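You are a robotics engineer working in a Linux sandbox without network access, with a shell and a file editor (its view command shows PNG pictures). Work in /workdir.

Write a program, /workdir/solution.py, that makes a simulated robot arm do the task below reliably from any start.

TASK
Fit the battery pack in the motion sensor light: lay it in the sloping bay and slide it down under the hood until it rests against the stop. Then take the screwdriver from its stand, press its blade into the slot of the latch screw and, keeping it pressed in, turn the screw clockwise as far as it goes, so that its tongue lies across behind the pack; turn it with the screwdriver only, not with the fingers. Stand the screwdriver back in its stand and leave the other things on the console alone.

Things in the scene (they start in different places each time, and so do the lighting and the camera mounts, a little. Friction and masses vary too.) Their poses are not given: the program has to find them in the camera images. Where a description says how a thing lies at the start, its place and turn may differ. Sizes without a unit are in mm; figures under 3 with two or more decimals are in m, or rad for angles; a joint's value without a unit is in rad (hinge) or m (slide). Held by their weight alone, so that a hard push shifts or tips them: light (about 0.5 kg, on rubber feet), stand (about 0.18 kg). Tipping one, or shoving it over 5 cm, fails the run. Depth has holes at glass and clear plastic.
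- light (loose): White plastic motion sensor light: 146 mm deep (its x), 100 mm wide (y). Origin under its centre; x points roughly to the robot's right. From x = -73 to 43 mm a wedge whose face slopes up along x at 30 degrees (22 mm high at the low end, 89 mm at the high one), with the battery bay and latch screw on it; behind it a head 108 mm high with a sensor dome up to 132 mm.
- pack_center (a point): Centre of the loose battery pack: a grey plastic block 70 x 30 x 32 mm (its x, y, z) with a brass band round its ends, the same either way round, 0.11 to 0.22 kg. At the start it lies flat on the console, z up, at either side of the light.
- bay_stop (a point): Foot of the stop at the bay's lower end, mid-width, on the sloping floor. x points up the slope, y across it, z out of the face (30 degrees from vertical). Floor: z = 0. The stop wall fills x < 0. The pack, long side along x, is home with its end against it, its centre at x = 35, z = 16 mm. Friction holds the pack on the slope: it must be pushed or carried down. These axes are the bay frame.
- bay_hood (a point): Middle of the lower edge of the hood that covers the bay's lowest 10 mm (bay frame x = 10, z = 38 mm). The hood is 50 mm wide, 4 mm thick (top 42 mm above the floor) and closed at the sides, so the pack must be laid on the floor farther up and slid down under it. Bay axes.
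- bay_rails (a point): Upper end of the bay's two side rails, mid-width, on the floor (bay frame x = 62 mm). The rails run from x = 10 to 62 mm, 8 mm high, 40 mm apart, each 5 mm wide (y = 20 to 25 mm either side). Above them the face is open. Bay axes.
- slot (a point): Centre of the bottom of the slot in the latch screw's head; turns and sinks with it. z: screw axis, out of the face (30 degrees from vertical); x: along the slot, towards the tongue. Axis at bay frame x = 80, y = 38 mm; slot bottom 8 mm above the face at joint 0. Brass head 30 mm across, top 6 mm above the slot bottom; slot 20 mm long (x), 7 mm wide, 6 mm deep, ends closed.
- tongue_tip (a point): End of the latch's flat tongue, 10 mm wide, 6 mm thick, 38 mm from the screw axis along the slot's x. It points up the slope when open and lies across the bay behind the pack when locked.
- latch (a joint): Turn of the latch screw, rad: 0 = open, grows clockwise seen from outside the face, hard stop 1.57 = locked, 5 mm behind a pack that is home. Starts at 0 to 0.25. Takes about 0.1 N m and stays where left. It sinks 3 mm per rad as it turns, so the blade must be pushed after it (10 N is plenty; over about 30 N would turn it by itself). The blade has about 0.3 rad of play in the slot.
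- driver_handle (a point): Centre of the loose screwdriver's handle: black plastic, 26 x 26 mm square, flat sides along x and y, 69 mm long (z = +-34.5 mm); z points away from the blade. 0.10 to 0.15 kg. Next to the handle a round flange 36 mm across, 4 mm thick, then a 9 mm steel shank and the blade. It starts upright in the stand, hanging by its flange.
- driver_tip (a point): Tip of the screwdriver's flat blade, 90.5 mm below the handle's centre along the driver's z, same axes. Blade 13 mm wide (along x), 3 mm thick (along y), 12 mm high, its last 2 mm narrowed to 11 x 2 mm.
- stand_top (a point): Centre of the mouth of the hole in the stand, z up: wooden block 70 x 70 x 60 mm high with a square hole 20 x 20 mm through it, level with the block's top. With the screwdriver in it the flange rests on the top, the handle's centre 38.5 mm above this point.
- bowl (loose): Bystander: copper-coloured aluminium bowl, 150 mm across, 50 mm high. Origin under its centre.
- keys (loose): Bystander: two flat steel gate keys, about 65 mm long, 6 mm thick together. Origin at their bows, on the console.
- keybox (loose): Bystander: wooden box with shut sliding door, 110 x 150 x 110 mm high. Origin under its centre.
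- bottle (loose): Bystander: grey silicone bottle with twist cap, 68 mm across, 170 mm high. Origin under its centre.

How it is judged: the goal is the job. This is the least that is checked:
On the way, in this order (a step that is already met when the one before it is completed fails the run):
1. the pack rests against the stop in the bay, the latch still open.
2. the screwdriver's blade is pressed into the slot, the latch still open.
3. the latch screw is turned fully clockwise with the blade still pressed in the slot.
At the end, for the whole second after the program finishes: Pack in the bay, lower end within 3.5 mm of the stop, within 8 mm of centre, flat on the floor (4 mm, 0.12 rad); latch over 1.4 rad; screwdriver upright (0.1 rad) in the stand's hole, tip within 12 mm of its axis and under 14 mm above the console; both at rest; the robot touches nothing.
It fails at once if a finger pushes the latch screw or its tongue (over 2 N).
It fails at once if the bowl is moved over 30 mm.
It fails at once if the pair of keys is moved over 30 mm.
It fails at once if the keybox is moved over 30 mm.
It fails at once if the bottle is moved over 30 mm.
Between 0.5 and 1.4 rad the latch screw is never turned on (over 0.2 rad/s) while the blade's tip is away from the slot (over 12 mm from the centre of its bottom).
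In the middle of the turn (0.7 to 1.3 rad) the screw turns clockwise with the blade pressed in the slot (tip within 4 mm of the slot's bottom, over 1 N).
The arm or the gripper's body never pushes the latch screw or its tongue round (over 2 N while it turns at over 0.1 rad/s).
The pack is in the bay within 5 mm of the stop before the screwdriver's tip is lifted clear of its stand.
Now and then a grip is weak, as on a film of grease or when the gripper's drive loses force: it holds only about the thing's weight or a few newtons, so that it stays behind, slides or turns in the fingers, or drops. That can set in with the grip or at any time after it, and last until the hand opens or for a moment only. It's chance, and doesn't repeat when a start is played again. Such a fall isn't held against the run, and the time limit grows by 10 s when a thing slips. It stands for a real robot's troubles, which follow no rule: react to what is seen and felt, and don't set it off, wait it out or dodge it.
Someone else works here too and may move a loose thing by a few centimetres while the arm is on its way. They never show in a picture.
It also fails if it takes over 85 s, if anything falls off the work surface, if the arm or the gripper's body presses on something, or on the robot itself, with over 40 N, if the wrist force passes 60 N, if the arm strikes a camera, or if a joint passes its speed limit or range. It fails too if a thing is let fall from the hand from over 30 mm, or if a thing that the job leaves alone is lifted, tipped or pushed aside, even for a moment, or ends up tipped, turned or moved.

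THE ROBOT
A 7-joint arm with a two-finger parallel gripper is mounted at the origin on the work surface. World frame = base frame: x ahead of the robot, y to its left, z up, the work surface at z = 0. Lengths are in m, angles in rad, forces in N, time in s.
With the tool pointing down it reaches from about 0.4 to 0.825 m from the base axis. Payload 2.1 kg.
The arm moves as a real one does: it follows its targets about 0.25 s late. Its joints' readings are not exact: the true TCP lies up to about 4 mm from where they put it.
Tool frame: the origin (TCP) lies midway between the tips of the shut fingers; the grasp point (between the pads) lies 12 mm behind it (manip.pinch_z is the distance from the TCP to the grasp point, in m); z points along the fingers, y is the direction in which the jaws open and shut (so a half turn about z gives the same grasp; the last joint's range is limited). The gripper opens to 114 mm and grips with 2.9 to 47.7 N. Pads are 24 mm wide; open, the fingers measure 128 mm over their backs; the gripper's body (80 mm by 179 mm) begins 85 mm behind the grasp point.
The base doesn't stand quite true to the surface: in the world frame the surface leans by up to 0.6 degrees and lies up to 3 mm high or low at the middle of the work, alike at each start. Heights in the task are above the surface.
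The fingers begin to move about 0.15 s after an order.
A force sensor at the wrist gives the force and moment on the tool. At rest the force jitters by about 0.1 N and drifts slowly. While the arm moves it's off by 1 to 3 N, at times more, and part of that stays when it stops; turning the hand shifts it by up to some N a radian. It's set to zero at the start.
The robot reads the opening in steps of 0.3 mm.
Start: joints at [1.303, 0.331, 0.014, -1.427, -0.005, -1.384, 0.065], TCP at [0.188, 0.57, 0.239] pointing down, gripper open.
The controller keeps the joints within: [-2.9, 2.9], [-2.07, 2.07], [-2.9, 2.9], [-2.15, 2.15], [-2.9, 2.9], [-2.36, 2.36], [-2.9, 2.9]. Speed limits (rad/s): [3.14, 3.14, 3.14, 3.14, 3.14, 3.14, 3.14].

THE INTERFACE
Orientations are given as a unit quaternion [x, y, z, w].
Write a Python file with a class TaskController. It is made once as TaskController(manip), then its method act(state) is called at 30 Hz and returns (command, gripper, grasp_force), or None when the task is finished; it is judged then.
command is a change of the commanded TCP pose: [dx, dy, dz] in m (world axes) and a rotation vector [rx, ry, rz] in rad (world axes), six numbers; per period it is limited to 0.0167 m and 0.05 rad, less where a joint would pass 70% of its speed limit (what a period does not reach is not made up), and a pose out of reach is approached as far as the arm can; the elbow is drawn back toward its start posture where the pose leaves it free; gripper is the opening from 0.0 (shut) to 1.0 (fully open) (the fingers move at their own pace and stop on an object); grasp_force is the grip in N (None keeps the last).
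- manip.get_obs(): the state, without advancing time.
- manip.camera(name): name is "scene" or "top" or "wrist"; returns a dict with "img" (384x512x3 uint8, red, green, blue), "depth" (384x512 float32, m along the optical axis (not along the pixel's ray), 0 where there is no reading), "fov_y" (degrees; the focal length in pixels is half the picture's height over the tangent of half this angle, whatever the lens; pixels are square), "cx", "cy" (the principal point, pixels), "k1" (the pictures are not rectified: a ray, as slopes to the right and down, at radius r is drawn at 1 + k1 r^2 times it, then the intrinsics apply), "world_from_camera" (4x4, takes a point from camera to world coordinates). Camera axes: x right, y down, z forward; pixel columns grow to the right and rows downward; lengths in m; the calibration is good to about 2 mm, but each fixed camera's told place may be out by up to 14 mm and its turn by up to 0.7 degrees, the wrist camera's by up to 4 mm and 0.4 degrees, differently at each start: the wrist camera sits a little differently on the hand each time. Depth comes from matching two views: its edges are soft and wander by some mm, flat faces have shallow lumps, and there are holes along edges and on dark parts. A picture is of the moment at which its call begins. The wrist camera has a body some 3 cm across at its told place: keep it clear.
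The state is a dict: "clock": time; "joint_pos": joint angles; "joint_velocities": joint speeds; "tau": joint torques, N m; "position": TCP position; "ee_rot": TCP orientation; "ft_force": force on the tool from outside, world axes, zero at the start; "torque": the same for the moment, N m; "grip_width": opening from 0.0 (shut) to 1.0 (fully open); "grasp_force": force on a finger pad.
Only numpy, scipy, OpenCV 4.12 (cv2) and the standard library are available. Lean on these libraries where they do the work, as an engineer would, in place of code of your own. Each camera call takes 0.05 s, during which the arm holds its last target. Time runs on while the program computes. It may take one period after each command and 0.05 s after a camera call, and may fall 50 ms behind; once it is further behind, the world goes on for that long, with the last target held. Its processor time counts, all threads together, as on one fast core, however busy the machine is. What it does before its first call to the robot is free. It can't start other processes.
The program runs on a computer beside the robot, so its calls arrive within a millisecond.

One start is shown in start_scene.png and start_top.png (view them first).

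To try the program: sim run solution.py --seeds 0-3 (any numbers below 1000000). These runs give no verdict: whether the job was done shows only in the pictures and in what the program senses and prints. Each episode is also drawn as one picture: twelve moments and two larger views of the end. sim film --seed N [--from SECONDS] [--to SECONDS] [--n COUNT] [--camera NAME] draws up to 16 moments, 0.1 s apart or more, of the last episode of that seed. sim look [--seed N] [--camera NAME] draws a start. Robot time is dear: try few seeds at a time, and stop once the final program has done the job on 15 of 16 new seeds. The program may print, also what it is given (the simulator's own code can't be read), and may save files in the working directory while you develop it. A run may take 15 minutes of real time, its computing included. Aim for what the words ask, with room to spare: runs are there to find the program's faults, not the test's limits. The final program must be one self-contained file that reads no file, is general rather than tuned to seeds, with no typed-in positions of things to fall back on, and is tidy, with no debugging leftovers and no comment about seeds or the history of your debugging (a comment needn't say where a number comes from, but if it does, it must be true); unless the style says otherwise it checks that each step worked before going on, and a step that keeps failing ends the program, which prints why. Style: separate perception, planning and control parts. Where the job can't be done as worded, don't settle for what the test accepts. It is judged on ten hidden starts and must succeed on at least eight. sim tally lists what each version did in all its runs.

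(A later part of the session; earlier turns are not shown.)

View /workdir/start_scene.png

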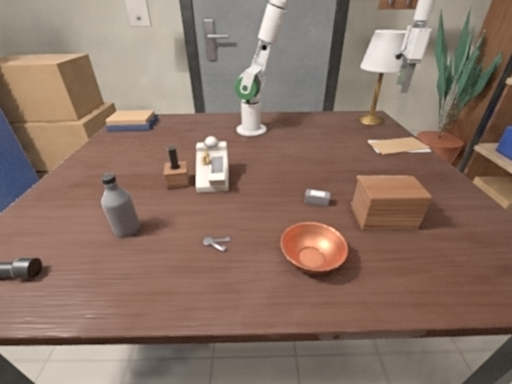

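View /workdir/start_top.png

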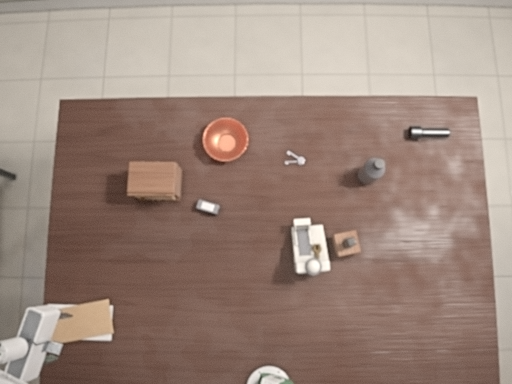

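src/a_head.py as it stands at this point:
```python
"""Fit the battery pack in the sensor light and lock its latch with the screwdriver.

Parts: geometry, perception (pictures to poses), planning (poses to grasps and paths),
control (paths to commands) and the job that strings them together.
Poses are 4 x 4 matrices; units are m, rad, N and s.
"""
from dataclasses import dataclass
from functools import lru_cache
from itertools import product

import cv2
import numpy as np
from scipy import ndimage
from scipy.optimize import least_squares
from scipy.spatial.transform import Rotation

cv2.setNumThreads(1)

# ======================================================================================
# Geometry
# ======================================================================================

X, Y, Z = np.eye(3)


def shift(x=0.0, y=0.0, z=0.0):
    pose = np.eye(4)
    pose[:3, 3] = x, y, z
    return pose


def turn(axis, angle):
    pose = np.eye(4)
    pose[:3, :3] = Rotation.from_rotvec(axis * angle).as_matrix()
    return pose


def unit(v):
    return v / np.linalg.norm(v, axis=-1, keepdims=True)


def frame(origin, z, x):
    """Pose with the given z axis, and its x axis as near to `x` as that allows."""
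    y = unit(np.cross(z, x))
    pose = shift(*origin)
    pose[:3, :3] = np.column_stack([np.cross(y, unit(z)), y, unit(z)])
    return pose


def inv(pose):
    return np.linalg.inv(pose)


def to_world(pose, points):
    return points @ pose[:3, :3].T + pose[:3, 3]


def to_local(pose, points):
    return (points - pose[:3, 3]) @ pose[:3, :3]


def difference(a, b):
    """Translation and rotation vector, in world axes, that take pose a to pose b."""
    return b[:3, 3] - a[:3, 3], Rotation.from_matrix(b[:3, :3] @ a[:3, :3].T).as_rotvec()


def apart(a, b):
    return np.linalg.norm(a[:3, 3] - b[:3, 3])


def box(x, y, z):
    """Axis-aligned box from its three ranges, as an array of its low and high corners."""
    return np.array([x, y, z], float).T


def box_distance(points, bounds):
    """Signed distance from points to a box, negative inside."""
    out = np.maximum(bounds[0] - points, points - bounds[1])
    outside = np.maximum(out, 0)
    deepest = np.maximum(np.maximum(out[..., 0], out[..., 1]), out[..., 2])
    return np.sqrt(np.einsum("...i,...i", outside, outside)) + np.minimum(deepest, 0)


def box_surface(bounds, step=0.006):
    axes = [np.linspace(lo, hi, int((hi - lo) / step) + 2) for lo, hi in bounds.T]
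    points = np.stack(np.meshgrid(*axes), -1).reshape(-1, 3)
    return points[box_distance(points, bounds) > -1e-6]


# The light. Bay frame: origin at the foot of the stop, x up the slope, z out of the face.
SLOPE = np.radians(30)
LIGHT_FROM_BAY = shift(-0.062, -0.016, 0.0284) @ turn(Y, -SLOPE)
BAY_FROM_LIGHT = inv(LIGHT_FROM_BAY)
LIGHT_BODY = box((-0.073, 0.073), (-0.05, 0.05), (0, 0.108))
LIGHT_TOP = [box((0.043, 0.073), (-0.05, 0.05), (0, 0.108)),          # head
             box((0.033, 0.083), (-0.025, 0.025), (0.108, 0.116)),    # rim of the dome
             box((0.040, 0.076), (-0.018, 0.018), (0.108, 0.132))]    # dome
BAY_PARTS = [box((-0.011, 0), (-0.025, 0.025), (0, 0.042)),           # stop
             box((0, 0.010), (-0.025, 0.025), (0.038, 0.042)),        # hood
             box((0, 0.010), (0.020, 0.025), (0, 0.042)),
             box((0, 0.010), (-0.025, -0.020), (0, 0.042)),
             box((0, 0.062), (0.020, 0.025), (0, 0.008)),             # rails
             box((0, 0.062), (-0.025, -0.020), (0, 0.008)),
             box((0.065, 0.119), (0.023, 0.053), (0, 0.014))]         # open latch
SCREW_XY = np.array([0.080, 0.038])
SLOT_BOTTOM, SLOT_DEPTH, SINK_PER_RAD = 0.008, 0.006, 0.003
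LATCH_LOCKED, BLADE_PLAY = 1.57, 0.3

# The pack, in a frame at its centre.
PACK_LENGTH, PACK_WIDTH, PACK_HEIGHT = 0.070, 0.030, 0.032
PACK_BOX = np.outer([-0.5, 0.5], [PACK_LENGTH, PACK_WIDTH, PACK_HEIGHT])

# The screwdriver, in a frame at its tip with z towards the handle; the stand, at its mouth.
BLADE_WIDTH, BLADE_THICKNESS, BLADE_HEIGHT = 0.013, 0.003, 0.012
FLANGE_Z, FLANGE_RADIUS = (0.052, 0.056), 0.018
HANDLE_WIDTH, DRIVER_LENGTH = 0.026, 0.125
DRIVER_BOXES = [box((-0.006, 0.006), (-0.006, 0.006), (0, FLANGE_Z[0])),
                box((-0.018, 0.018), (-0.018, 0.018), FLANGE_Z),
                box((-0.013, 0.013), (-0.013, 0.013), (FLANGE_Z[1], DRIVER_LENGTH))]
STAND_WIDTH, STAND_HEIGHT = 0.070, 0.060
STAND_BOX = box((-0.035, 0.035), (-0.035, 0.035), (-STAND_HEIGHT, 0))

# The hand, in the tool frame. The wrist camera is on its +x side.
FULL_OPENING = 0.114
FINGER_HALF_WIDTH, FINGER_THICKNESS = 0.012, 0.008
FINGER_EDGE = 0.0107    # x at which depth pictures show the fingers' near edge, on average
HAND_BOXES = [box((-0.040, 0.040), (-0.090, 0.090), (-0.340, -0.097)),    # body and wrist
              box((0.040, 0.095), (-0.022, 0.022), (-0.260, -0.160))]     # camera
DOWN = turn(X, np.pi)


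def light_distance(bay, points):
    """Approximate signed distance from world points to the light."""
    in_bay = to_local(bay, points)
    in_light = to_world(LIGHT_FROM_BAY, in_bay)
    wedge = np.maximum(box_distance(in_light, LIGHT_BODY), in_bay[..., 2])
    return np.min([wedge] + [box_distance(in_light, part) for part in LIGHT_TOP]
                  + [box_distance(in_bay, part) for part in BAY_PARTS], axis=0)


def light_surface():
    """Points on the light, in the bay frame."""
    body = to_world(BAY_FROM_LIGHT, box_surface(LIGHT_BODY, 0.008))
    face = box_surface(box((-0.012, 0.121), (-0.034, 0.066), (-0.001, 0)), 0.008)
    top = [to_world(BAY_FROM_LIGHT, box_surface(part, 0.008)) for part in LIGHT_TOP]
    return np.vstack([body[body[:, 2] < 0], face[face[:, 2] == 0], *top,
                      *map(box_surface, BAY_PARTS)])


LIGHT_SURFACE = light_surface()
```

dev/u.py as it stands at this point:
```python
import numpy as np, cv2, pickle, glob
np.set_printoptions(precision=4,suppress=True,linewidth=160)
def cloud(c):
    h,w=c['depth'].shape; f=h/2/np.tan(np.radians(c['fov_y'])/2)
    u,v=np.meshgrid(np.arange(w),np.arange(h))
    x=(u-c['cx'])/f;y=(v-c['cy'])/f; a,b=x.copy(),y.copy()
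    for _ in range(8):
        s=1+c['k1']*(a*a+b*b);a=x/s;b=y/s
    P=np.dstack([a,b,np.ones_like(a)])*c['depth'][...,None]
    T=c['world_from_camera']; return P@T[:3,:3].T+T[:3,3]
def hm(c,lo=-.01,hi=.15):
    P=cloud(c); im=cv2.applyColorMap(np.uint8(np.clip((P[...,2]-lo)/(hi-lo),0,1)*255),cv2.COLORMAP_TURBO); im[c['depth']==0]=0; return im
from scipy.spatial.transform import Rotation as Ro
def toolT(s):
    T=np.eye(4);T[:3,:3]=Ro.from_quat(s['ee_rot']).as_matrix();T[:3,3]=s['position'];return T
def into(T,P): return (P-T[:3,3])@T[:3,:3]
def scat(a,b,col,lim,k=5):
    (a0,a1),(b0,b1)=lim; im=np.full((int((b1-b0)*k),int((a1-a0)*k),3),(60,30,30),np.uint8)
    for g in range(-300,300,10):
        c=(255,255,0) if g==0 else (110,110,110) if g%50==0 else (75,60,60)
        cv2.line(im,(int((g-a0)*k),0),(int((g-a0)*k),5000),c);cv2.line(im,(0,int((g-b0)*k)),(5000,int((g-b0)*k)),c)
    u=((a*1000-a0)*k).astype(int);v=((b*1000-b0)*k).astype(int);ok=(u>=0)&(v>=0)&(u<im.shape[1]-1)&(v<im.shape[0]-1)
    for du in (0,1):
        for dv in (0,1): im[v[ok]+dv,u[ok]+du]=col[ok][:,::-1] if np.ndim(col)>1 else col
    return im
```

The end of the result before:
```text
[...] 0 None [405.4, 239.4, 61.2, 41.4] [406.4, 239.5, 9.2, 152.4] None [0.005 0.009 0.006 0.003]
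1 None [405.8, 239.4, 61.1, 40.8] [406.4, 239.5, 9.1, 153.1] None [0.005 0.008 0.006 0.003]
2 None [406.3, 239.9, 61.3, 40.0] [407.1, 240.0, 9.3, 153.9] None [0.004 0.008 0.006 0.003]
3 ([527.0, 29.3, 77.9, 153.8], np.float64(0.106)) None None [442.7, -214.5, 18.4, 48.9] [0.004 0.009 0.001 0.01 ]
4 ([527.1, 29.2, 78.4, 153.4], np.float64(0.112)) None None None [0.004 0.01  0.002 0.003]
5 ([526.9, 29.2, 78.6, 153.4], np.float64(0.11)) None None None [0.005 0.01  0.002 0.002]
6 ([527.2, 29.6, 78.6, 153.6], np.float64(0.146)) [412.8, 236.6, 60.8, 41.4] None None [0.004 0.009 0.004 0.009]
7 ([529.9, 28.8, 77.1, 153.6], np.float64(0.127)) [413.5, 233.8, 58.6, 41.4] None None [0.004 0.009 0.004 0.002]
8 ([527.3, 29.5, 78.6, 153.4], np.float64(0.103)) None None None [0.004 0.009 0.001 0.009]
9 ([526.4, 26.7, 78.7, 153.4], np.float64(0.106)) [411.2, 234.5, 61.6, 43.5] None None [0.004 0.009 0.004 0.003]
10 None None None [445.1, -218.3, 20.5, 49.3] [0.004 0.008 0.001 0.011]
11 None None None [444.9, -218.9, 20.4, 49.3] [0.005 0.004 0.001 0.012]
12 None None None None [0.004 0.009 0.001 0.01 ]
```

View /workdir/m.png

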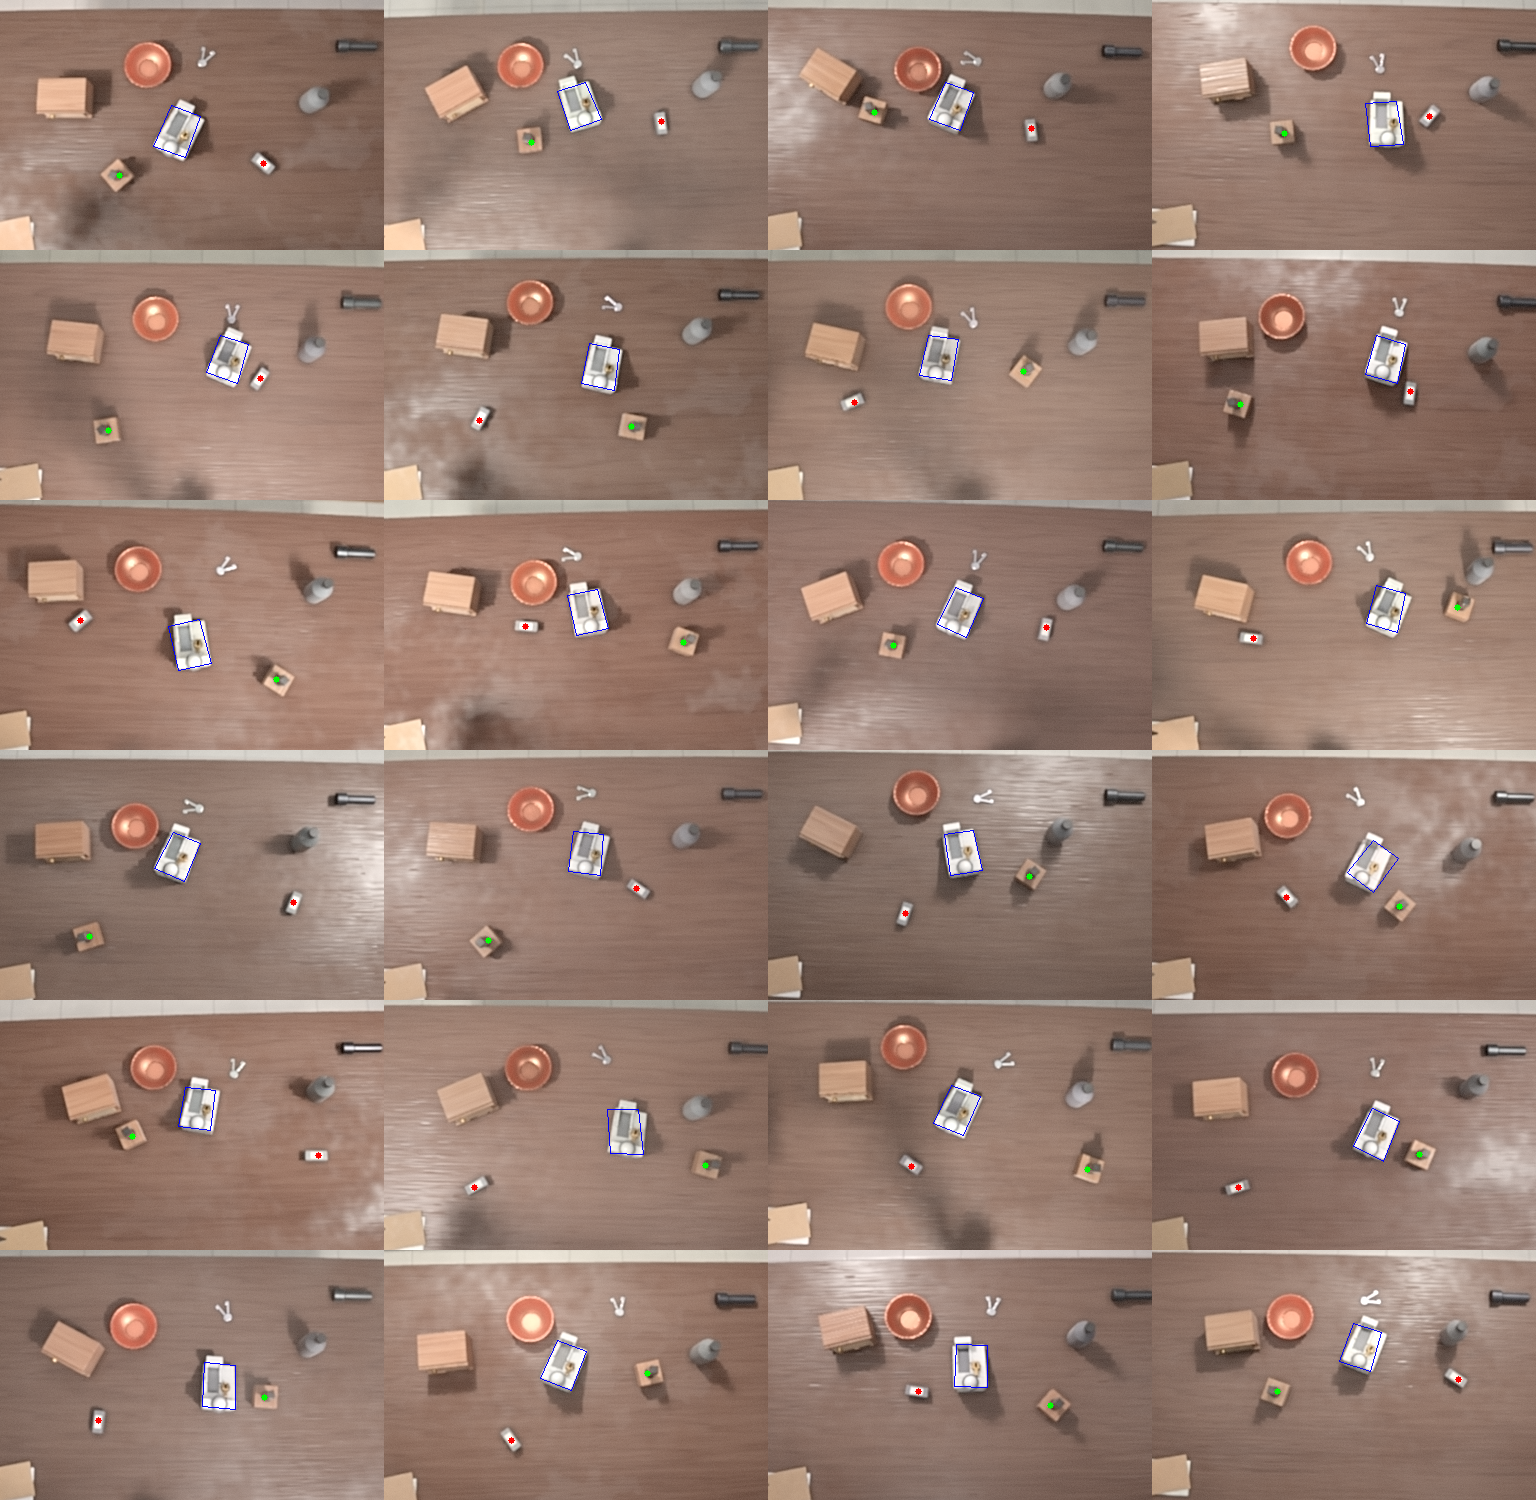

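```bash
cd /workdir; cat > src/c_drv.py <<'E'
def find_held_driver(view, expected):
    return expected


E
cat > src/d_plan.py <<'E'
# ======================================================================================
# Planning
# ======================================================================================

PERIOD = 1 / 30
SHOULDER_HEIGHT, UPPER_ARM, FOREARM, WRIST_OFFSET, HAND = 0.2136, 0.475, 0.4515, 0.0361, 0.3402
USABLE_ELBOW, USABLE_WRIST, USABLE_TWIST = (0.42, 2.1), 2.3, 2.75
GRASP_DEPTH = 0.012             # from the TCP back to the grasp point
FINGERTIP_LIFT = 0.013          # above the pack's underside, so as to clear the bay's rails
DRIVER_GRASP_HEIGHT = 0.080     # above the blade's tip
DRIVER_GRASP_TILT = 0.17        # lets the wrist camera see the blade past the flange
PACK_OPENING, DRIVER_OPENING = 0.046, 0.056


def arm_angles(poses):
    """Elbow bend, wrist bend and last joint's angle at each tool pose, with the elbow up."""
    poses = np.reshape(poses, (-1, 4, 4))
    approach = poses[:, :3, 2]
    centre = poses[:, :3, 3] - HAND * approach - SHOULDER_HEIGHT * Z
    hinge = unit(np.cross(Z, centre))
    for _ in range(3):
        wrist = centre + WRIST_OFFSET * hinge
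        span = np.linalg.norm(wrist, axis=1)
        bend = (span ** 2 - UPPER_ARM ** 2 - FOREARM ** 2) / (2 * UPPER_ARM * FOREARM)
        elbow = np.arccos(bend.clip(-1, 1))
        pitch = np.arccos(wrist[:, 2] / span) + np.arctan2(
            UPPER_ARM * np.sin(elbow), FOREARM + UPPER_ARM * np.cos(elbow))
        forearm = np.sin(pitch)[:, None] * unit(wrist * [1, 1, 0]) + np.cos(pitch)[:, None] * Z
        hinge = unit(np.cross(forearm, approach))
    jaws = -poses[:, :3, 1]
    twist = np.arctan2((np.cross(hinge, jaws) * approach).sum(1), (hinge * jaws).sum(1))
    return elbow, np.arccos((forearm * approach).sum(1).clip(-1, 1)), twist


def reachable(poses):
    elbow, wrist, twist = arm_angles(poses)
    return bool(np.all((elbow > USABLE_ELBOW[0]) & (elbow < USABLE_ELBOW[1])
                       & (wrist < USABLE_WRIST) & (np.abs(twist) < USABLE_TWIST)))


def to_coordinates(pose):
    """Position, tilt vector and heading. Blending these never winds the last joint past its end."""
    axis = np.cross(-Z, pose[:3, 2])
    tilt = axis * np.arccos(np.clip(-pose[2, 2], -1, 1)) / (np.linalg.norm(axis) + 1e-12)
    side = Rotation.from_rotvec(-tilt).apply(pose[:3, 0])
    bearing = np.arctan2(pose[1, 3], pose[0, 3])
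    heading = bearing + (np.arctan2(side[1], side[0]) - bearing + np.pi) % (2 * np.pi) - np.pi
    return np.array([*pose[:3, 3], *tilt[:2], heading])


def to_poses(coordinates):
    c = np.reshape(coordinates, (-1, 6))
    rotation = Rotation.from_rotvec(c[:, 3:] * [1, 1, 0]) * Rotation.from_rotvec(c[:, 5:] * Z)
    poses = np.tile(np.eye(4), (len(c), 1, 1))
    poses[:, :3, :3], poses[:, :3, 3] = rotation.as_matrix() @ DOWN[:3, :3], c[:, :3]
    return poses


def trajectory(waypoints, speed, spin=1.2, joint_speed=1.5):
    """One pose per period through the waypoints, with the corners and both ends eased."""
    corners = np.array([to_coordinates(pose) for pose in waypoints])
    fine = np.vstack([np.linspace(a, b, 12, endpoint=False)
                      for a, b in zip(corners, corners[1:])] + [corners[-1:]])
    steps = np.diff(fine, axis=0)
    joints = np.abs(np.diff(np.unwrap(arm_angles(to_poses(fine))))).max(0)
    durations = np.max([np.linalg.norm(steps[:, :3], axis=1) / speed,
                        np.linalg.norm(steps[:, 3:], axis=1) / spin, joints / joint_speed], axis=0)
    times = np.r_[0, np.cumsum(durations + 1e-6)]
    ease = int(np.clip(times[-1] / PERIOD / 4, 2, 4))
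    ticks = np.arange(-ease, times[-1] / PERIOD + ease + 1) * PERIOD
    samples = np.column_stack([np.interp(ticks, times, column) for column in fine.T])
    return to_poses(ndimage.uniform_filter1d(samples, 2 * ease + 1, axis=0, mode="nearest"))[1:]


def within_reach(pose):
    """The pose, stood as much more upright as the arm's reach requires."""
    coordinates = to_coordinates(pose)
    for share in np.linspace(1, 0, 11):
        pose = to_poses(coordinates * [1, 1, 1, share, share, 1])[0]
        if reachable(pose):
            break
    return pose


def route(start, goal, obstacles, overhang):
    """Waypoints over the obstacles to the goal, for a load that hangs so far below the TCP."""
    a, b = start[:2, 3], goal[:2, 3]
    along = ((obstacles[:, :2] - a) @ (b - a) / ((b - a) @ (b - a) + 1e-9)).clip(0, 1)
    aside = np.linalg.norm(obstacles[:, :2] - a - along[:, None] * (b - a), axis=1)
    cruise = max(obstacles[aside < 0.085, 2].max(initial=0.02) + overhang + 0.025,
                 obstacles[aside < 0.15, 2].max(initial=0.0) - 0.03)
    raised = [within_reach(shift(z=cruise - pose[2, 3]) @ pose)
              for pose in (start, goal) if pose[2, 3] < cruise]
    return raised + [goal]


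def viewpoint(target, height, heading=None):
    """Tool pose, pointing down, that shows the target ahead of the fingers."""
    heading = np.arctan2(target[1], target[0]) if heading is None else heading
    return shift(*target[:2], height) @ turn(Z, heading) @ shift(-0.03) @ DOWN


def clearance(tool, opening, obstacles):
    """Least distance between the obstacles and the hand, on its way in along its own axis."""
    local = to_local(tool, obstacles)
    local[:, 1] = np.abs(local[:, 1])
    finger = box((-FINGER_HALF_WIDTH, FINGER_HALF_WIDTH),
                 (opening / 2, opening / 2 + FINGER_THICKNESS), (-0.1, 0))
    return min(box_distance(local, part).min(initial=1.0) for part in [finger, *HAND_BOXES])


def best_grasp(candidates, opening, obstacles, enough=0.015, least=0.004):
    """Of (tool pose, cost) pairs, the reachable pose that best trades cost against room."""
    best, best_cost = None, np.inf
    for tool, cost in sorted(candidates, key=lambda candidate: candidate[1]):
        if cost >= best_cost:
            break
        if reachable([tool, tool @ shift(z=-0.05)]):
            room = clearance(tool, opening, obstacles)
            cost += 200 * max(enough - room, 0)
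            if room > least and cost < best_cost:
                best, best_cost = tool, cost
    return best


def twist_cost(tool):
    return 0.15 * abs(arm_angles(tool)[2][0])


def pack_in_bay(bay, x, y=0.0, lift=0.0):
    """Pose of the pack at a place in the bay, turned so the wrist camera is on the low side."""
    return bay @ shift(x, y, PACK_HEIGHT / 2 + lift) @ turn(Z, np.pi)


def pack_is_home(pack, bay):
    local = inv(bay) @ pack
    error = np.abs(local[:3, 3] - [PACK_LENGTH / 2, 0, PACK_HEIGHT / 2])
    return bool(np.all(error < [0.003, 0.007, 0.003]) and local[2, 2] > np.cos(0.08))


def plan_pack_grasp(pack, bay, obstacles):
    """Tool pose across the pack's width that also works in the bay, and the pack's pose in it."""
    candidates = []
    for tilt in (0.0, -0.15, 0.15, -0.3, -0.45, -0.6):
        tip = FINGERTIP_LIFT + FINGER_HALF_WIDTH * abs(np.sin(tilt)) - PACK_HEIGHT / 2
        for along in (0.0, 0.008, -0.008):
            grip = shift(along, 0, tip) @ turn(Y, tilt) @ DOWN
            if reachable([pack_in_bay(bay, x, lift=z) @ grip for x, z in ((0.035, 0), (0.053, 0.04))]):
                for flip in (0, np.pi):
                    tool = pack @ turn(Z, flip) @ grip
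                    candidates.append((tool, abs(tilt) + 30 * abs(along) + twist_cost(tool)))
    return best_grasp(candidates, PACK_OPENING, obstacles)


def plan_pack_end_grasp(pack, obstacles, tilts=(0.0, -0.3, 0.3, -0.55, 0.55)):
    """Tool pose that takes the pack by its two ends."""
    tools = [(pack @ turn(Z, side) @ turn(Y, tilt) @ DOWN, abs(tilt))
             for side, tilt in product((np.pi / 2, -np.pi / 2), tilts)]
    return best_grasp([(tool, cost + twist_cost(tool)) for tool, cost in tools],
                      PACK_LENGTH + 0.018, obstacles)


def free_spot(near, obstacles, room=0.11):
    """The nearest well reachable place on the console with room all round it."""
    grid = np.mgrid[-0.2:0.21:0.02, -0.2:0.21:0.02].reshape(2, -1).T + near[:2]
    grid = grid[np.abs(np.linalg.norm(grid, axis=1) - 0.54) < 0.09]
    free = cKDTree(obstacles[:, :2]).query(grid)[0]
    return grid[np.argmin(np.linalg.norm(grid - near[:2], axis=1) + 5 * np.maximum(room - free, 0))]


def held_pose(tool, thing):
    """A thing's pose in the tool frame, half turned if need be so that its x is the tool's."""
    held = inv(tool) @ thing
    return held if held[0, 0] >= 0 else held @ turn(Z, np.pi)


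def driver_grip(tilt=DRIVER_GRASP_TILT):
    """Tool pose in the screwdriver's frame."""
    return shift(z=DRIVER_GRASP_HEIGHT) @ turn(Y, tilt) @ DOWN @ shift(z=GRASP_DEPTH)


def plan_driver_grasp(driver, obstacles):
    tools = [driver @ turn(Z, k * np.pi / 2) @ driver_grip() for k in range(4)]
    return best_grasp([(tool, twist_cost(tool)) for tool in tools], DRIVER_OPENING, obstacles)


@dataclass
class ScrewPlan:
    """How the screwdriver stands in the slot: which way round, and how far it leans upright."""
    bay: np.ndarray
    held: np.ndarray
    flip: float
    lean: float

    def tool(self, angle, height, aside=0.0):
        """Tool pose with the blade turned to a latch angle and its tip at a height over the face."""
        driver = self.bay @ shift(*SCREW_XY, height) @ turn(Y, self.lean) @ turn(Z, self.flip - angle)
        return driver @ inv(self.held) @ shift(-aside)


def plan_screw(bay, held, latch):
    for lean, flip in product(np.radians(np.arange(0, 16, 2.5)), (0, np.pi)):
        plan = ScrewPlan(bay, held, flip, lean)
        poses = [plan.tool(angle, 0.03) for angle in np.linspace(latch, LATCH_LOCKED + 0.45, 16)]
        if reachable(poses) and np.abs(np.diff(arm_angles(poses)[2])).max() < 1:
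            return plan
    return None


def plan_driver_return(stand, held, obstacles):
    """Tool pose with the screwdriver hanging in its stand."""
    tools = [stand @ shift(z=-FLANGE_Z[0]) @ turn(Z, k * np.pi / 4) @ inv(held) for k in range(8)]
    return best_grasp([(tool, twist_cost(tool)) for tool in tools], DRIVER_OPENING, obstacles)


E
cat > src/e_ctrl.py <<'E'
# ======================================================================================
# Control
# ======================================================================================
# Every motion is a generator that yields one pose change per period.

FAST, CAREFUL = 0.4, 0.08
PACK_GRIP, DRIVER_GRIP = 35.0, 45.0
BUMP_FORCE = 12.0


class Setback(Exception):
    """A step did not work out; it may be tried again."""


class Failure(Exception):
    """The job cannot be finished."""


class Arm:
    def __init__(self):
        self.state = self.target = None
        self.gripper, self.grip_force = 1.0, PACK_GRIP
        self.held_width = None
        self.poses, self.wrenches = deque(maxlen=4), deque(maxlen=3)

    def sense(self, state):
        self.state = state
        pose = shift(*state["position"])
        pose[:3, :3] = Rotation.from_quat(state["ee_rot"]).as_matrix()
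        self.poses.append(pose)
        self.wrenches.append(np.r_[state["ft_force"], state["torque"]])
        if self.target is None:
            self.target = pose

    @property
    def pose(self):
        return self.poses[-1]

    @property
    def wrench(self):
        return np.mean(self.wrenches, axis=0)

    @property
    def opening(self):
        return self.state["grip_width"] * FULL_OPENING

    def step(self, pose):
        """One period towards a pose, watching whatever is held."""
        move, spin = difference(self.target, pose)
        share = 1 / max(1, np.linalg.norm(move) / 0.016, np.linalg.norm(spin) / 0.048)
        target = turn(spin, share) @ self.target
        target[:3, 3] = self.target[:3, 3] + move * share
        self.target = target
        yield np.r_[move, spin] * share
        if self.held_width is not None and self.opening < self.held_width - 0.008:
            self.held_width = None
            raise Setback("it slipped out of the fingers")

    def wait(self, seconds):
        for _ in range(round(seconds / PERIOD)):
            yield from self.step(self.target)

    def halt(self):
        """Take back the distance by which the target runs ahead of the arm."""
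        pose = self.pose
        while apart(self.target, pose) > 1e-6:
            yield from self.step(pose)

    def settle(self, creep=0.004):
        """Wait until the arm is slower than `creep` (m/s)."""
        yield from self.wait(0.2)
        for _ in range(40):
            move, spin = difference(self.poses[0], self.pose)
            if np.linalg.norm(move) + 0.1 * np.linalg.norm(spin) < creep * 3 * PERIOD:
                break
            yield from self.step(self.target)

    def rebase(self):
        """At rest in free space, take the measured pose as the commanded one."""
        yield from self.settle()
        self.target = self.pose

    def move(self, waypoints, speed=FAST, bump=BUMP_FORCE):
        before = self.wrench[:3]
        for pose in trajectory([self.target, *waypoints], speed):
            yield from self.step(pose)
            if np.linalg.norm(self.wrench[:3] - before) > bump:
                yield from self.halt()
                raise Setback("the hand bumped into something")

    def align(self, pose):
        """Remove what is left of the error after a move to this pose."""
        yield from self.rebase()
        if apart(self.pose, pose) > 0.0006:
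            yield from self.move([pose], CAREFUL)
            yield from self.settle()

    def probe(self, direction, distance, speed, force):
        """Go straight until something pushes back with `force`; tells whether it did."""
        start, before = self.target, self.wrench[:3]
        for travel in np.arange(PERIOD, distance / speed + 0.35, PERIOD) * speed:
            yield from self.step(shift(*direction * min(travel, distance)) @ start)
            if (before - self.wrenches[-1][:3]) @ direction > force:
                yield from self.step(shift(*direction * ((self.pose - self.target)[:3, 3] @ direction))
                                     @ self.target)
                return True
        return False

    def set_opening(self, width):
        self.held_width = None
        self.gripper = min(width / FULL_OPENING, 1.0)

    def release(self, width):
        self.set_opening(width)
        for _ in range(30):
            yield from self.step(self.target)
            if self.opening > min(width, FULL_OPENING) - 0.002:
                break

    def grasp(self, width, force):
        """Shut the fingers and check that they hold something of this width."""
        self.gripper, self.grip_force = 0.0, force
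        yield from self.wait(0.25)
        widths = deque(maxlen=4)
        for _ in range(60):
            widths.append(self.opening)
            if len(widths) == 4 and np.ptp(widths) < 0.0004 and self.state["grasp_force"] > 0.5:
                break
            yield from self.step(self.target)
        if abs(self.opening - width) > 0.005:
            raise Setback(f"the fingers shut to {self.opening * 1000:.0f} mm")
        self.held_width = self.opening

    def drive_screw(self, plan, angle, height, press=8.0, stop_torque=0.25):
        """Turn the blade clockwise, pressing after the screw, until the screw's stop is felt."""
        axes = plan.bay[:3, :3]
        before = self.wrench
        give = np.zeros(3)
        end = LATCH_LOCKED + BLADE_PLAY
        pressed = False
        while angle < end + 0.2:
            wrench = self.wrench - before
            force = wrench[:3] @ axes
            pressed = pressed or force[2] > 0.6 * press
            excess = np.r_[force[:2] - force[:2].clip(-2, 2), force[2] - press]
            give += (excess * 0.0006).clip(-0.008, 0.008) * PERIOD
            if pressed:
                advance = (0.8 if angle < end - 0.25 else 0.25) * PERIOD
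                angle += advance
                height -= SINK_PER_RAD * advance * 0.8
            yield from self.step(shift(*axes @ give) @ plan.tool(angle, height))
            lever = (self.pose @ plan.held - self.pose)[:3, 3]
            torque = (wrench[3:] - np.cross(lever, wrench[:3])) @ axes[:, 2]
            self.dbg = (angle, force, torque, give.copy())
            if torque > stop_torque and angle > end - 0.4:
                break
        return angle, height + give[2]


E
cat > src/f_job.py <<'E'
# ======================================================================================
# The job
# ======================================================================================


class Job:
    def __init__(self, manip, arm):
        self.manip, self.arm = manip, arm
        self.camera_error = self.tool_from_camera = None
        self.bay = self.latch = self.stand = self.pack_place = None
        self.bystanders = None
        self.held = None

    def report(self, message):
        print(f"{self.arm.state['clock']:5.1f} s  {message}")

    def run(self):
        try:
            yield from self.survey()
            yield from self.insist("fit the pack", self.fit_pack, 5)
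            yield from self.insist("lock the latch", self.lock_latch, 4)
            yield from self.insist("put the screwdriver back", self.return_driver, 4)
            self.report("done")
        except Failure as failure:
            self.report(f"giving up: {failure}")

    def insist(self, name, step, tries):
        for _ in range(tries):
            try:
                return (yield from step())
            except Setback as setback:
                self.report(f"could not {name}: {setback}")
                reason = setback
        raise Failure(f"could not {name} in {tries} tries ({reason})")

    # ---- Looking and getting about

    def look(self):
        yield from self.arm.settle(0.02)
        shot = self.manip.camera("wrist")
        tool = shot["world_from_camera"] @ inv(self.tool_from_camera)
        return View(shot, tool, self.arm.opening, self.camera_error)

    def survey(self):
        shot = self.manip.camera("wrist")
        self.tool_from_camera = inv(self.arm.pose) @ shot["world_from_camera"]
        self.camera_error = wrist_camera_error(View(shot, self.arm.pose, self.arm.opening))
        view = View(self.manip.camera("top"))
        self.bay = spot_light(view)
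        stand = spot_stand(view)
        self.pack_place = spot_pack(view, self.bay)
        self.stand = shift(*stand[:2], STAND_HEIGHT)
        points = obstacle_points(view)
        self.bystanders = points[(light_distance(self.bay, points) > 0.025)
                                 & (np.linalg.norm(points[:, :2] - stand[:2], axis=1) > 0.06)
                                 & (np.linalg.norm(points - self.pack_place, axis=1) > 0.05)]
        self.arm.set_opening(PACK_OPENING)
        yield from self.arm.wait(0.1)
        yield from self.travel(viewpoint(self.screw_place(), 0.19))
        self.see_light((yield from self.look()))
        yield from self.arm.rebase()

    def screw_place(self):
        return to_world(self.bay, np.r_[SCREW_XY, SLOT_BOTTOM])

    def see_light(self, view):
        found = find_light(view, self.screw_place())
        if found is None:
            raise Setback("the light's latch screw is not in sight")
        self.bay, self.latch = found

    def fixtures(self, with_stand=True):
        parts = [to_world(self.bay, LIGHT_SURFACE)]
        if with_stand:
            handle = box_surface(DRIVER_BOXES[2]) - Z * FLANGE_Z[0]
            parts.append(to_world(self.stand, np.vstack([box_surface(STAND_BOX), handle])))
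        return np.vstack(parts)

    def travel(self, goal, overhang=0.0, first=()):
        start = first[-1] if first else self.arm.target
        obstacles = np.vstack([self.bystanders, self.fixtures()])
        yield from self.arm.move([*first, *route(start, goal, obstacles, overhang)])

    def surroundings(self, view, pose, bounds):
        """Obstacles near a thing that is about to be taken, without the thing itself."""
        seen = obstacle_points(view)
        seen = seen[(light_distance(self.bay, seen) > 0.008)
                    & (box_distance(to_local(pose, seen), bounds) > 0.009)]
        points = np.vstack([seen, to_world(self.bay, LIGHT_SURFACE)])
        return points[np.linalg.norm(points[:, :2] - pose[:2, 3], axis=1) < 0.22]

    # ---- The pack

    def fit_pack(self):
        arm = self.arm
        arm.set_opening(PACK_OPENING)
        yield from self.travel(viewpoint(self.pack_place, 0.17))
        view = yield from self.look()
        pack = find_pack(view, self.pack_place, self.bay)
        obstacles = self.surroundings(view, pack, PACK_BOX)
        tool = plan_pack_grasp(pack, self.bay, obstacles)
        yield from arm.move([tool @ shift(z=-0.06)])
        view = yield from self.look()
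        pack = find_pack(view, self.pack_place, self.bay)
        tool = plan_pack_grasp(pack, self.bay, obstacles)
        yield from arm.move([tool @ shift(z=-0.03), tool], 0.12)
        yield from arm.settle(0.02)
        yield from arm.grasp(PACK_WIDTH, PACK_GRIP)
        self.held = held_pose(tool, pack)
        print(self.held)
        yield from self.travel(within_reach(pack_in_bay(self.bay, 0.055, -0.02, 0.055) @ inv(self.held)), 0.03)
        view = yield from self.look()
        self.see_light(view)
        self.held = find_held_pack(view, self.held)
        print(self.held)
        grip, bay = inv(self.held), self.bay
        above = pack_in_bay(bay, 0.052, 0, 0.005) @ grip
        yield from arm.move([pack_in_bay(bay, 0.052, 0, 0.035) @ grip, above], CAREFUL)
        yield from arm.settle()
        hit = yield from arm.probe(-bay[:3, 2], 0.012, 0.01, 2.5)
        print(hit, to_local(bay, (arm.pose @ self.held)[:3, 3]))
        yield from arm.move([shift(*bay[:3, 2] * 0.001) @ arm.target], CAREFUL)
        yield from arm.move([shift(*bay[:3, 0] * -0.012) @ arm.target], 0.04)
        yield from arm.settle()
        hit = yield from arm.probe(-bay[:3, 0], 0.012, 0.008, 3)
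        print(hit, to_local(bay, (arm.pose @ self.held)[:3, 3]))
        yield from arm.release(0.040)
        yield from arm.move([within_reach(shift(*bay[:3, 2] * 0.06) @ arm.target)], 0.2)
        view = yield from self.look()
        self.see_light(view)
        pack = find_pack(view, self.screw_place(), self.bay)
        print(None if pack is None else inv(self.bay) @ pack)

    # ---- The screwdriver

    def lock_latch(self):
        arm = self.arm
        arm.set_opening(DRIVER_OPENING)
        yield from self.travel(viewpoint(self.stand[:3, 3], 0.19))
        view = yield from self.look()
        self.stand = find_stand(view, self.stand[:3, 3])
        driver = find_standing_driver(view, self.stand)
        obstacles = self.surroundings(view, driver, box((-0.025, 0.025), (-0.025, 0.025), (0, 0.13)))
        tool = plan_driver_grasp(driver, obstacles)
        yield from arm.move([shift(z=0.075) @ tool])
        view = yield from self.look()
        self.stand = find_stand(view, self.stand[:3, 3])
        driver = find_standing_driver(view, self.stand)
        tool = plan_driver_grasp(driver, obstacles)
        yield from arm.move([shift(z=0.06) @ tool, tool], 0.15)
        yield from arm.settle(0.02)
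        yield from arm.grasp(HANDLE_WIDTH, DRIVER_GRIP)
        self.held = inv(driver_grip())
        yield from self.look()
        yield from arm.move([shift(z=0.085) @ tool], 0.15)
        yield from self.look()
        yield from arm.move([shift(z=0.085) @ tool @ shift(0, 0.06)], 0.15)
        yield from self.look()
        plan = plan_screw(self.bay, self.held, self.latch)
        print(plan.flip, plan.lean)
        yield from self.travel(within_reach(plan.tool(self.latch, 0.05, 0.02)), 0.075)
        view = yield from self.look()
        self.see_light(view)
        yield from arm.move([plan.tool(self.latch, 0.022)], CAREFUL)
        yield from self.look()
        raise Failure("stop")

    def return_driver(self):
        yield from ()


class TaskController:
    def __init__(self, manip):
        self.arm = Arm()
        self.job = Job(manip, self.arm)
        self.steps = self.job.run()

    def act(self, state):
        self.arm.sense(state)
        command = next(self.steps, None)
        return None if command is None else (command, self.arm.gripper, self.arm.grip_force)
E
sed -i 's/^from dataclasses/from collections import deque\nfrom dataclasses/; s/^from scipy.spatial.transform/from scipy.spatial import cKDTree\nfrom scipy.spatial.transform/' src/a_head.py
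cat > dev/rec.py <<'E'


# ---- recording wrapper (development only)
import pickle as _pk, os as _os, traceback as _tb
np.set_printoptions(precision=4, suppress=True, linewidth=150)
_Base = TaskController
class _M:
    def __init__(s, m, o): s.m, s.o, s.pinch_z = m, o, m.pinch_z
    def get_obs(s): return s.m.get_obs()
    def camera(s, n):
        c = s.m.camera(n)
        j = s.o.job
        s.o.put(('pic', n, c, s.o.arm.state, {k: v for k, v in vars(j).items() if k not in ('manip', 'arm')}))
        return c
class TaskController(_Base):
    def __init__(s, m):
        s.f = None
        super().__init__(_M(m, s))
    def put(s, x):
        if s.f is None:
            n = 'data/r_%s.pkl' % _os.urandom(4).hex(); print('REC', n); s.f = open(n, 'wb')
        _pk.dump(x, s.f); s.f.flush()
    def act(s, st):
        try: r = super().act(st)
        except Exception: print(_tb.format_exc()); return None
        g = s.steps; names = []
        while g is not None and hasattr(g, 'gi_code'): names.append(g.gi_code.co_name); g = g.gi_yieldfrom
        s.put(('st', st, s.arm.target, names, s.arm.gripper, getattr(s.arm, 'dbg', None)))
        return r
E
cat > dev/go.sh <<'E'
#!/bin/bash
cd /workdir; cat src/*.py > solution.py; cat solution.py dev/rec.py $2 > dev/run.py
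sim run dev/run.py --seeds $1 > o.txt; cat o.txt | grep -v REC
python3 - <<'P'
import re,os
for b in re.split(r'^(?=seed \d+: )',open('o.txt').read(),flags=re.M):
    m=re.search(r'REC (\S+)',b)
    if m: os.rename(m[1],'data/run_%s.pkl'%re.match(r'seed (\d+)',b)[1])
P
E
chmod +x dev/go.sh
cat >> dev/u.py <<'E'
def load(s):
    f=open(f'data/run_{s}.pkl','rb');o=[]
    while True:
        try:o.append(pickle.load(f))
        except Exception: break
    return [x[1:] for x in o if x[0]=='st'],[x[1:] for x in o if x[0]=='pic']
def grid(ims,n,name='m.png'):
    ims=list(ims)+[np.zeros_like(ims[0])]*(-len(ims)%n)
    cv2.imwrite(name,np.vstack([np.hstack(ims[i:i+n]) for i in range(0,len(ims),n)]))
def lab(im,t):
    im=np.ascontiguousarray(im);cv2.putText(im,str(t),(4,16),0,.55,(0,255,255),2);return im
E
cat > dev/pics.py <<'E'
from u import *
import sys
S,P=load(sys.argv[1]);a=int(sys.argv[2]) if len(sys.argv)>2 else 2;b=int(sys.argv[3]) if len(sys.argv)>3 else 99
grid([lab(p[1]['img'][...,::-1],f"{i} t={p[2]['clock']:.1f}") for i,p in list(enumerate(P))[a:b]],4)
E
dev/go.sh 0-1; python3 dev/pics.py 0
```

View /workdir/m.png

```text
seed 0: ran (27.63 s)
  peaks (forces smoothed over 0.04 s; joint_speed as a share of its limit): {'wrist_N': 7.49, 'joint_speed': 0.49}
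  printed:
    [[ 0.9888  0.      0.1494  0.0002]
     [-0.     -1.      0.      0.    ]
     [ 0.1494 -0.     -0.9888 -0.0012]
     [ 0.      0.      0.      1.    ]]
    [[ 0.955  -0.      0.2966 -0.0026]
     [-0.     -1.      0.      0.    ]
     [ 0.2966 -0.     -0.955   0.0039]
     [ 0.      0.      0.      1.    ]]
    True [0.0518 0.0003 0.015 ]
    True [0.0427 0.0006 0.0149]
    None
    0 0.0
     26.3 s  giving up: stop
seed 1: ran (18.73 s)
  peaks (forces smoothed over 0.04 s; joint_speed as a share of its limit): {'wrist_N': 5.65, 'joint_speed': 0.39}
  printed:
    [[ 0.9888  0.      0.1494  0.0002]
     [-0.     -1.      0.      0.    ]
     [ 0.1494 -0.     -0.9888 -0.0012]
     [ 0.      0.      0.      1.    ]]
    [[ 0.9708 -0.      0.2399 -0.0015]
     [-0.     -1.      0.      0.    ]
     [ 0.2399 -0.     -0.9708  0.0041]
     [ 0.      0.      0.      1.    ]]
    True [ 0.0521 -0.      0.0129]
    True [0.0339 0.     0.0137]
     15.7 s  could not fit the pack: the light's latch screw is not in sight
    Traceback (most recent call last):
      File "/workdir/dev/run.py", line 1083, in act
        try: r = super().act(st)
                 ~~~~~~~~~~~^^^^
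      File "/workdir/dev/run.py", line 1058, in act
        command = next(self.steps, None)
      File "/workdir/dev/run.py", line 898, in run
        yield from self.insist("fit the pack", self.fit_pack, 5)
      File "/workdir/dev/run.py", line 908, in insist
        return (yield from step())
                ^^^^^^^^^^^^^^^^^
      File "/workdir/dev/run.py", line 978, in fit_pack
        obstacles = self.surroundings(view, pack, PACK_BOX)
      File "/workdir/dev/run.py", line 966, in surroundings
        & (box_distance(to_local(pose, seen), bounds) > 0.009)]
                        ~~~~~~~~^^^^^^^^^^^^
      File "/workdir/dev/run.py", line 61, in to_local
        return (points - pose[:3, 3]) @ pose[:3, :3]
                         ~~~~^^^^^^^
    TypeError: 'NoneType' object is not subscriptable
seed 0 drawn, picture: /workdir/pics/film_29_0.png
seed 1 drawn, picture: /workdir/pics/film_29_1.png
2 run
```

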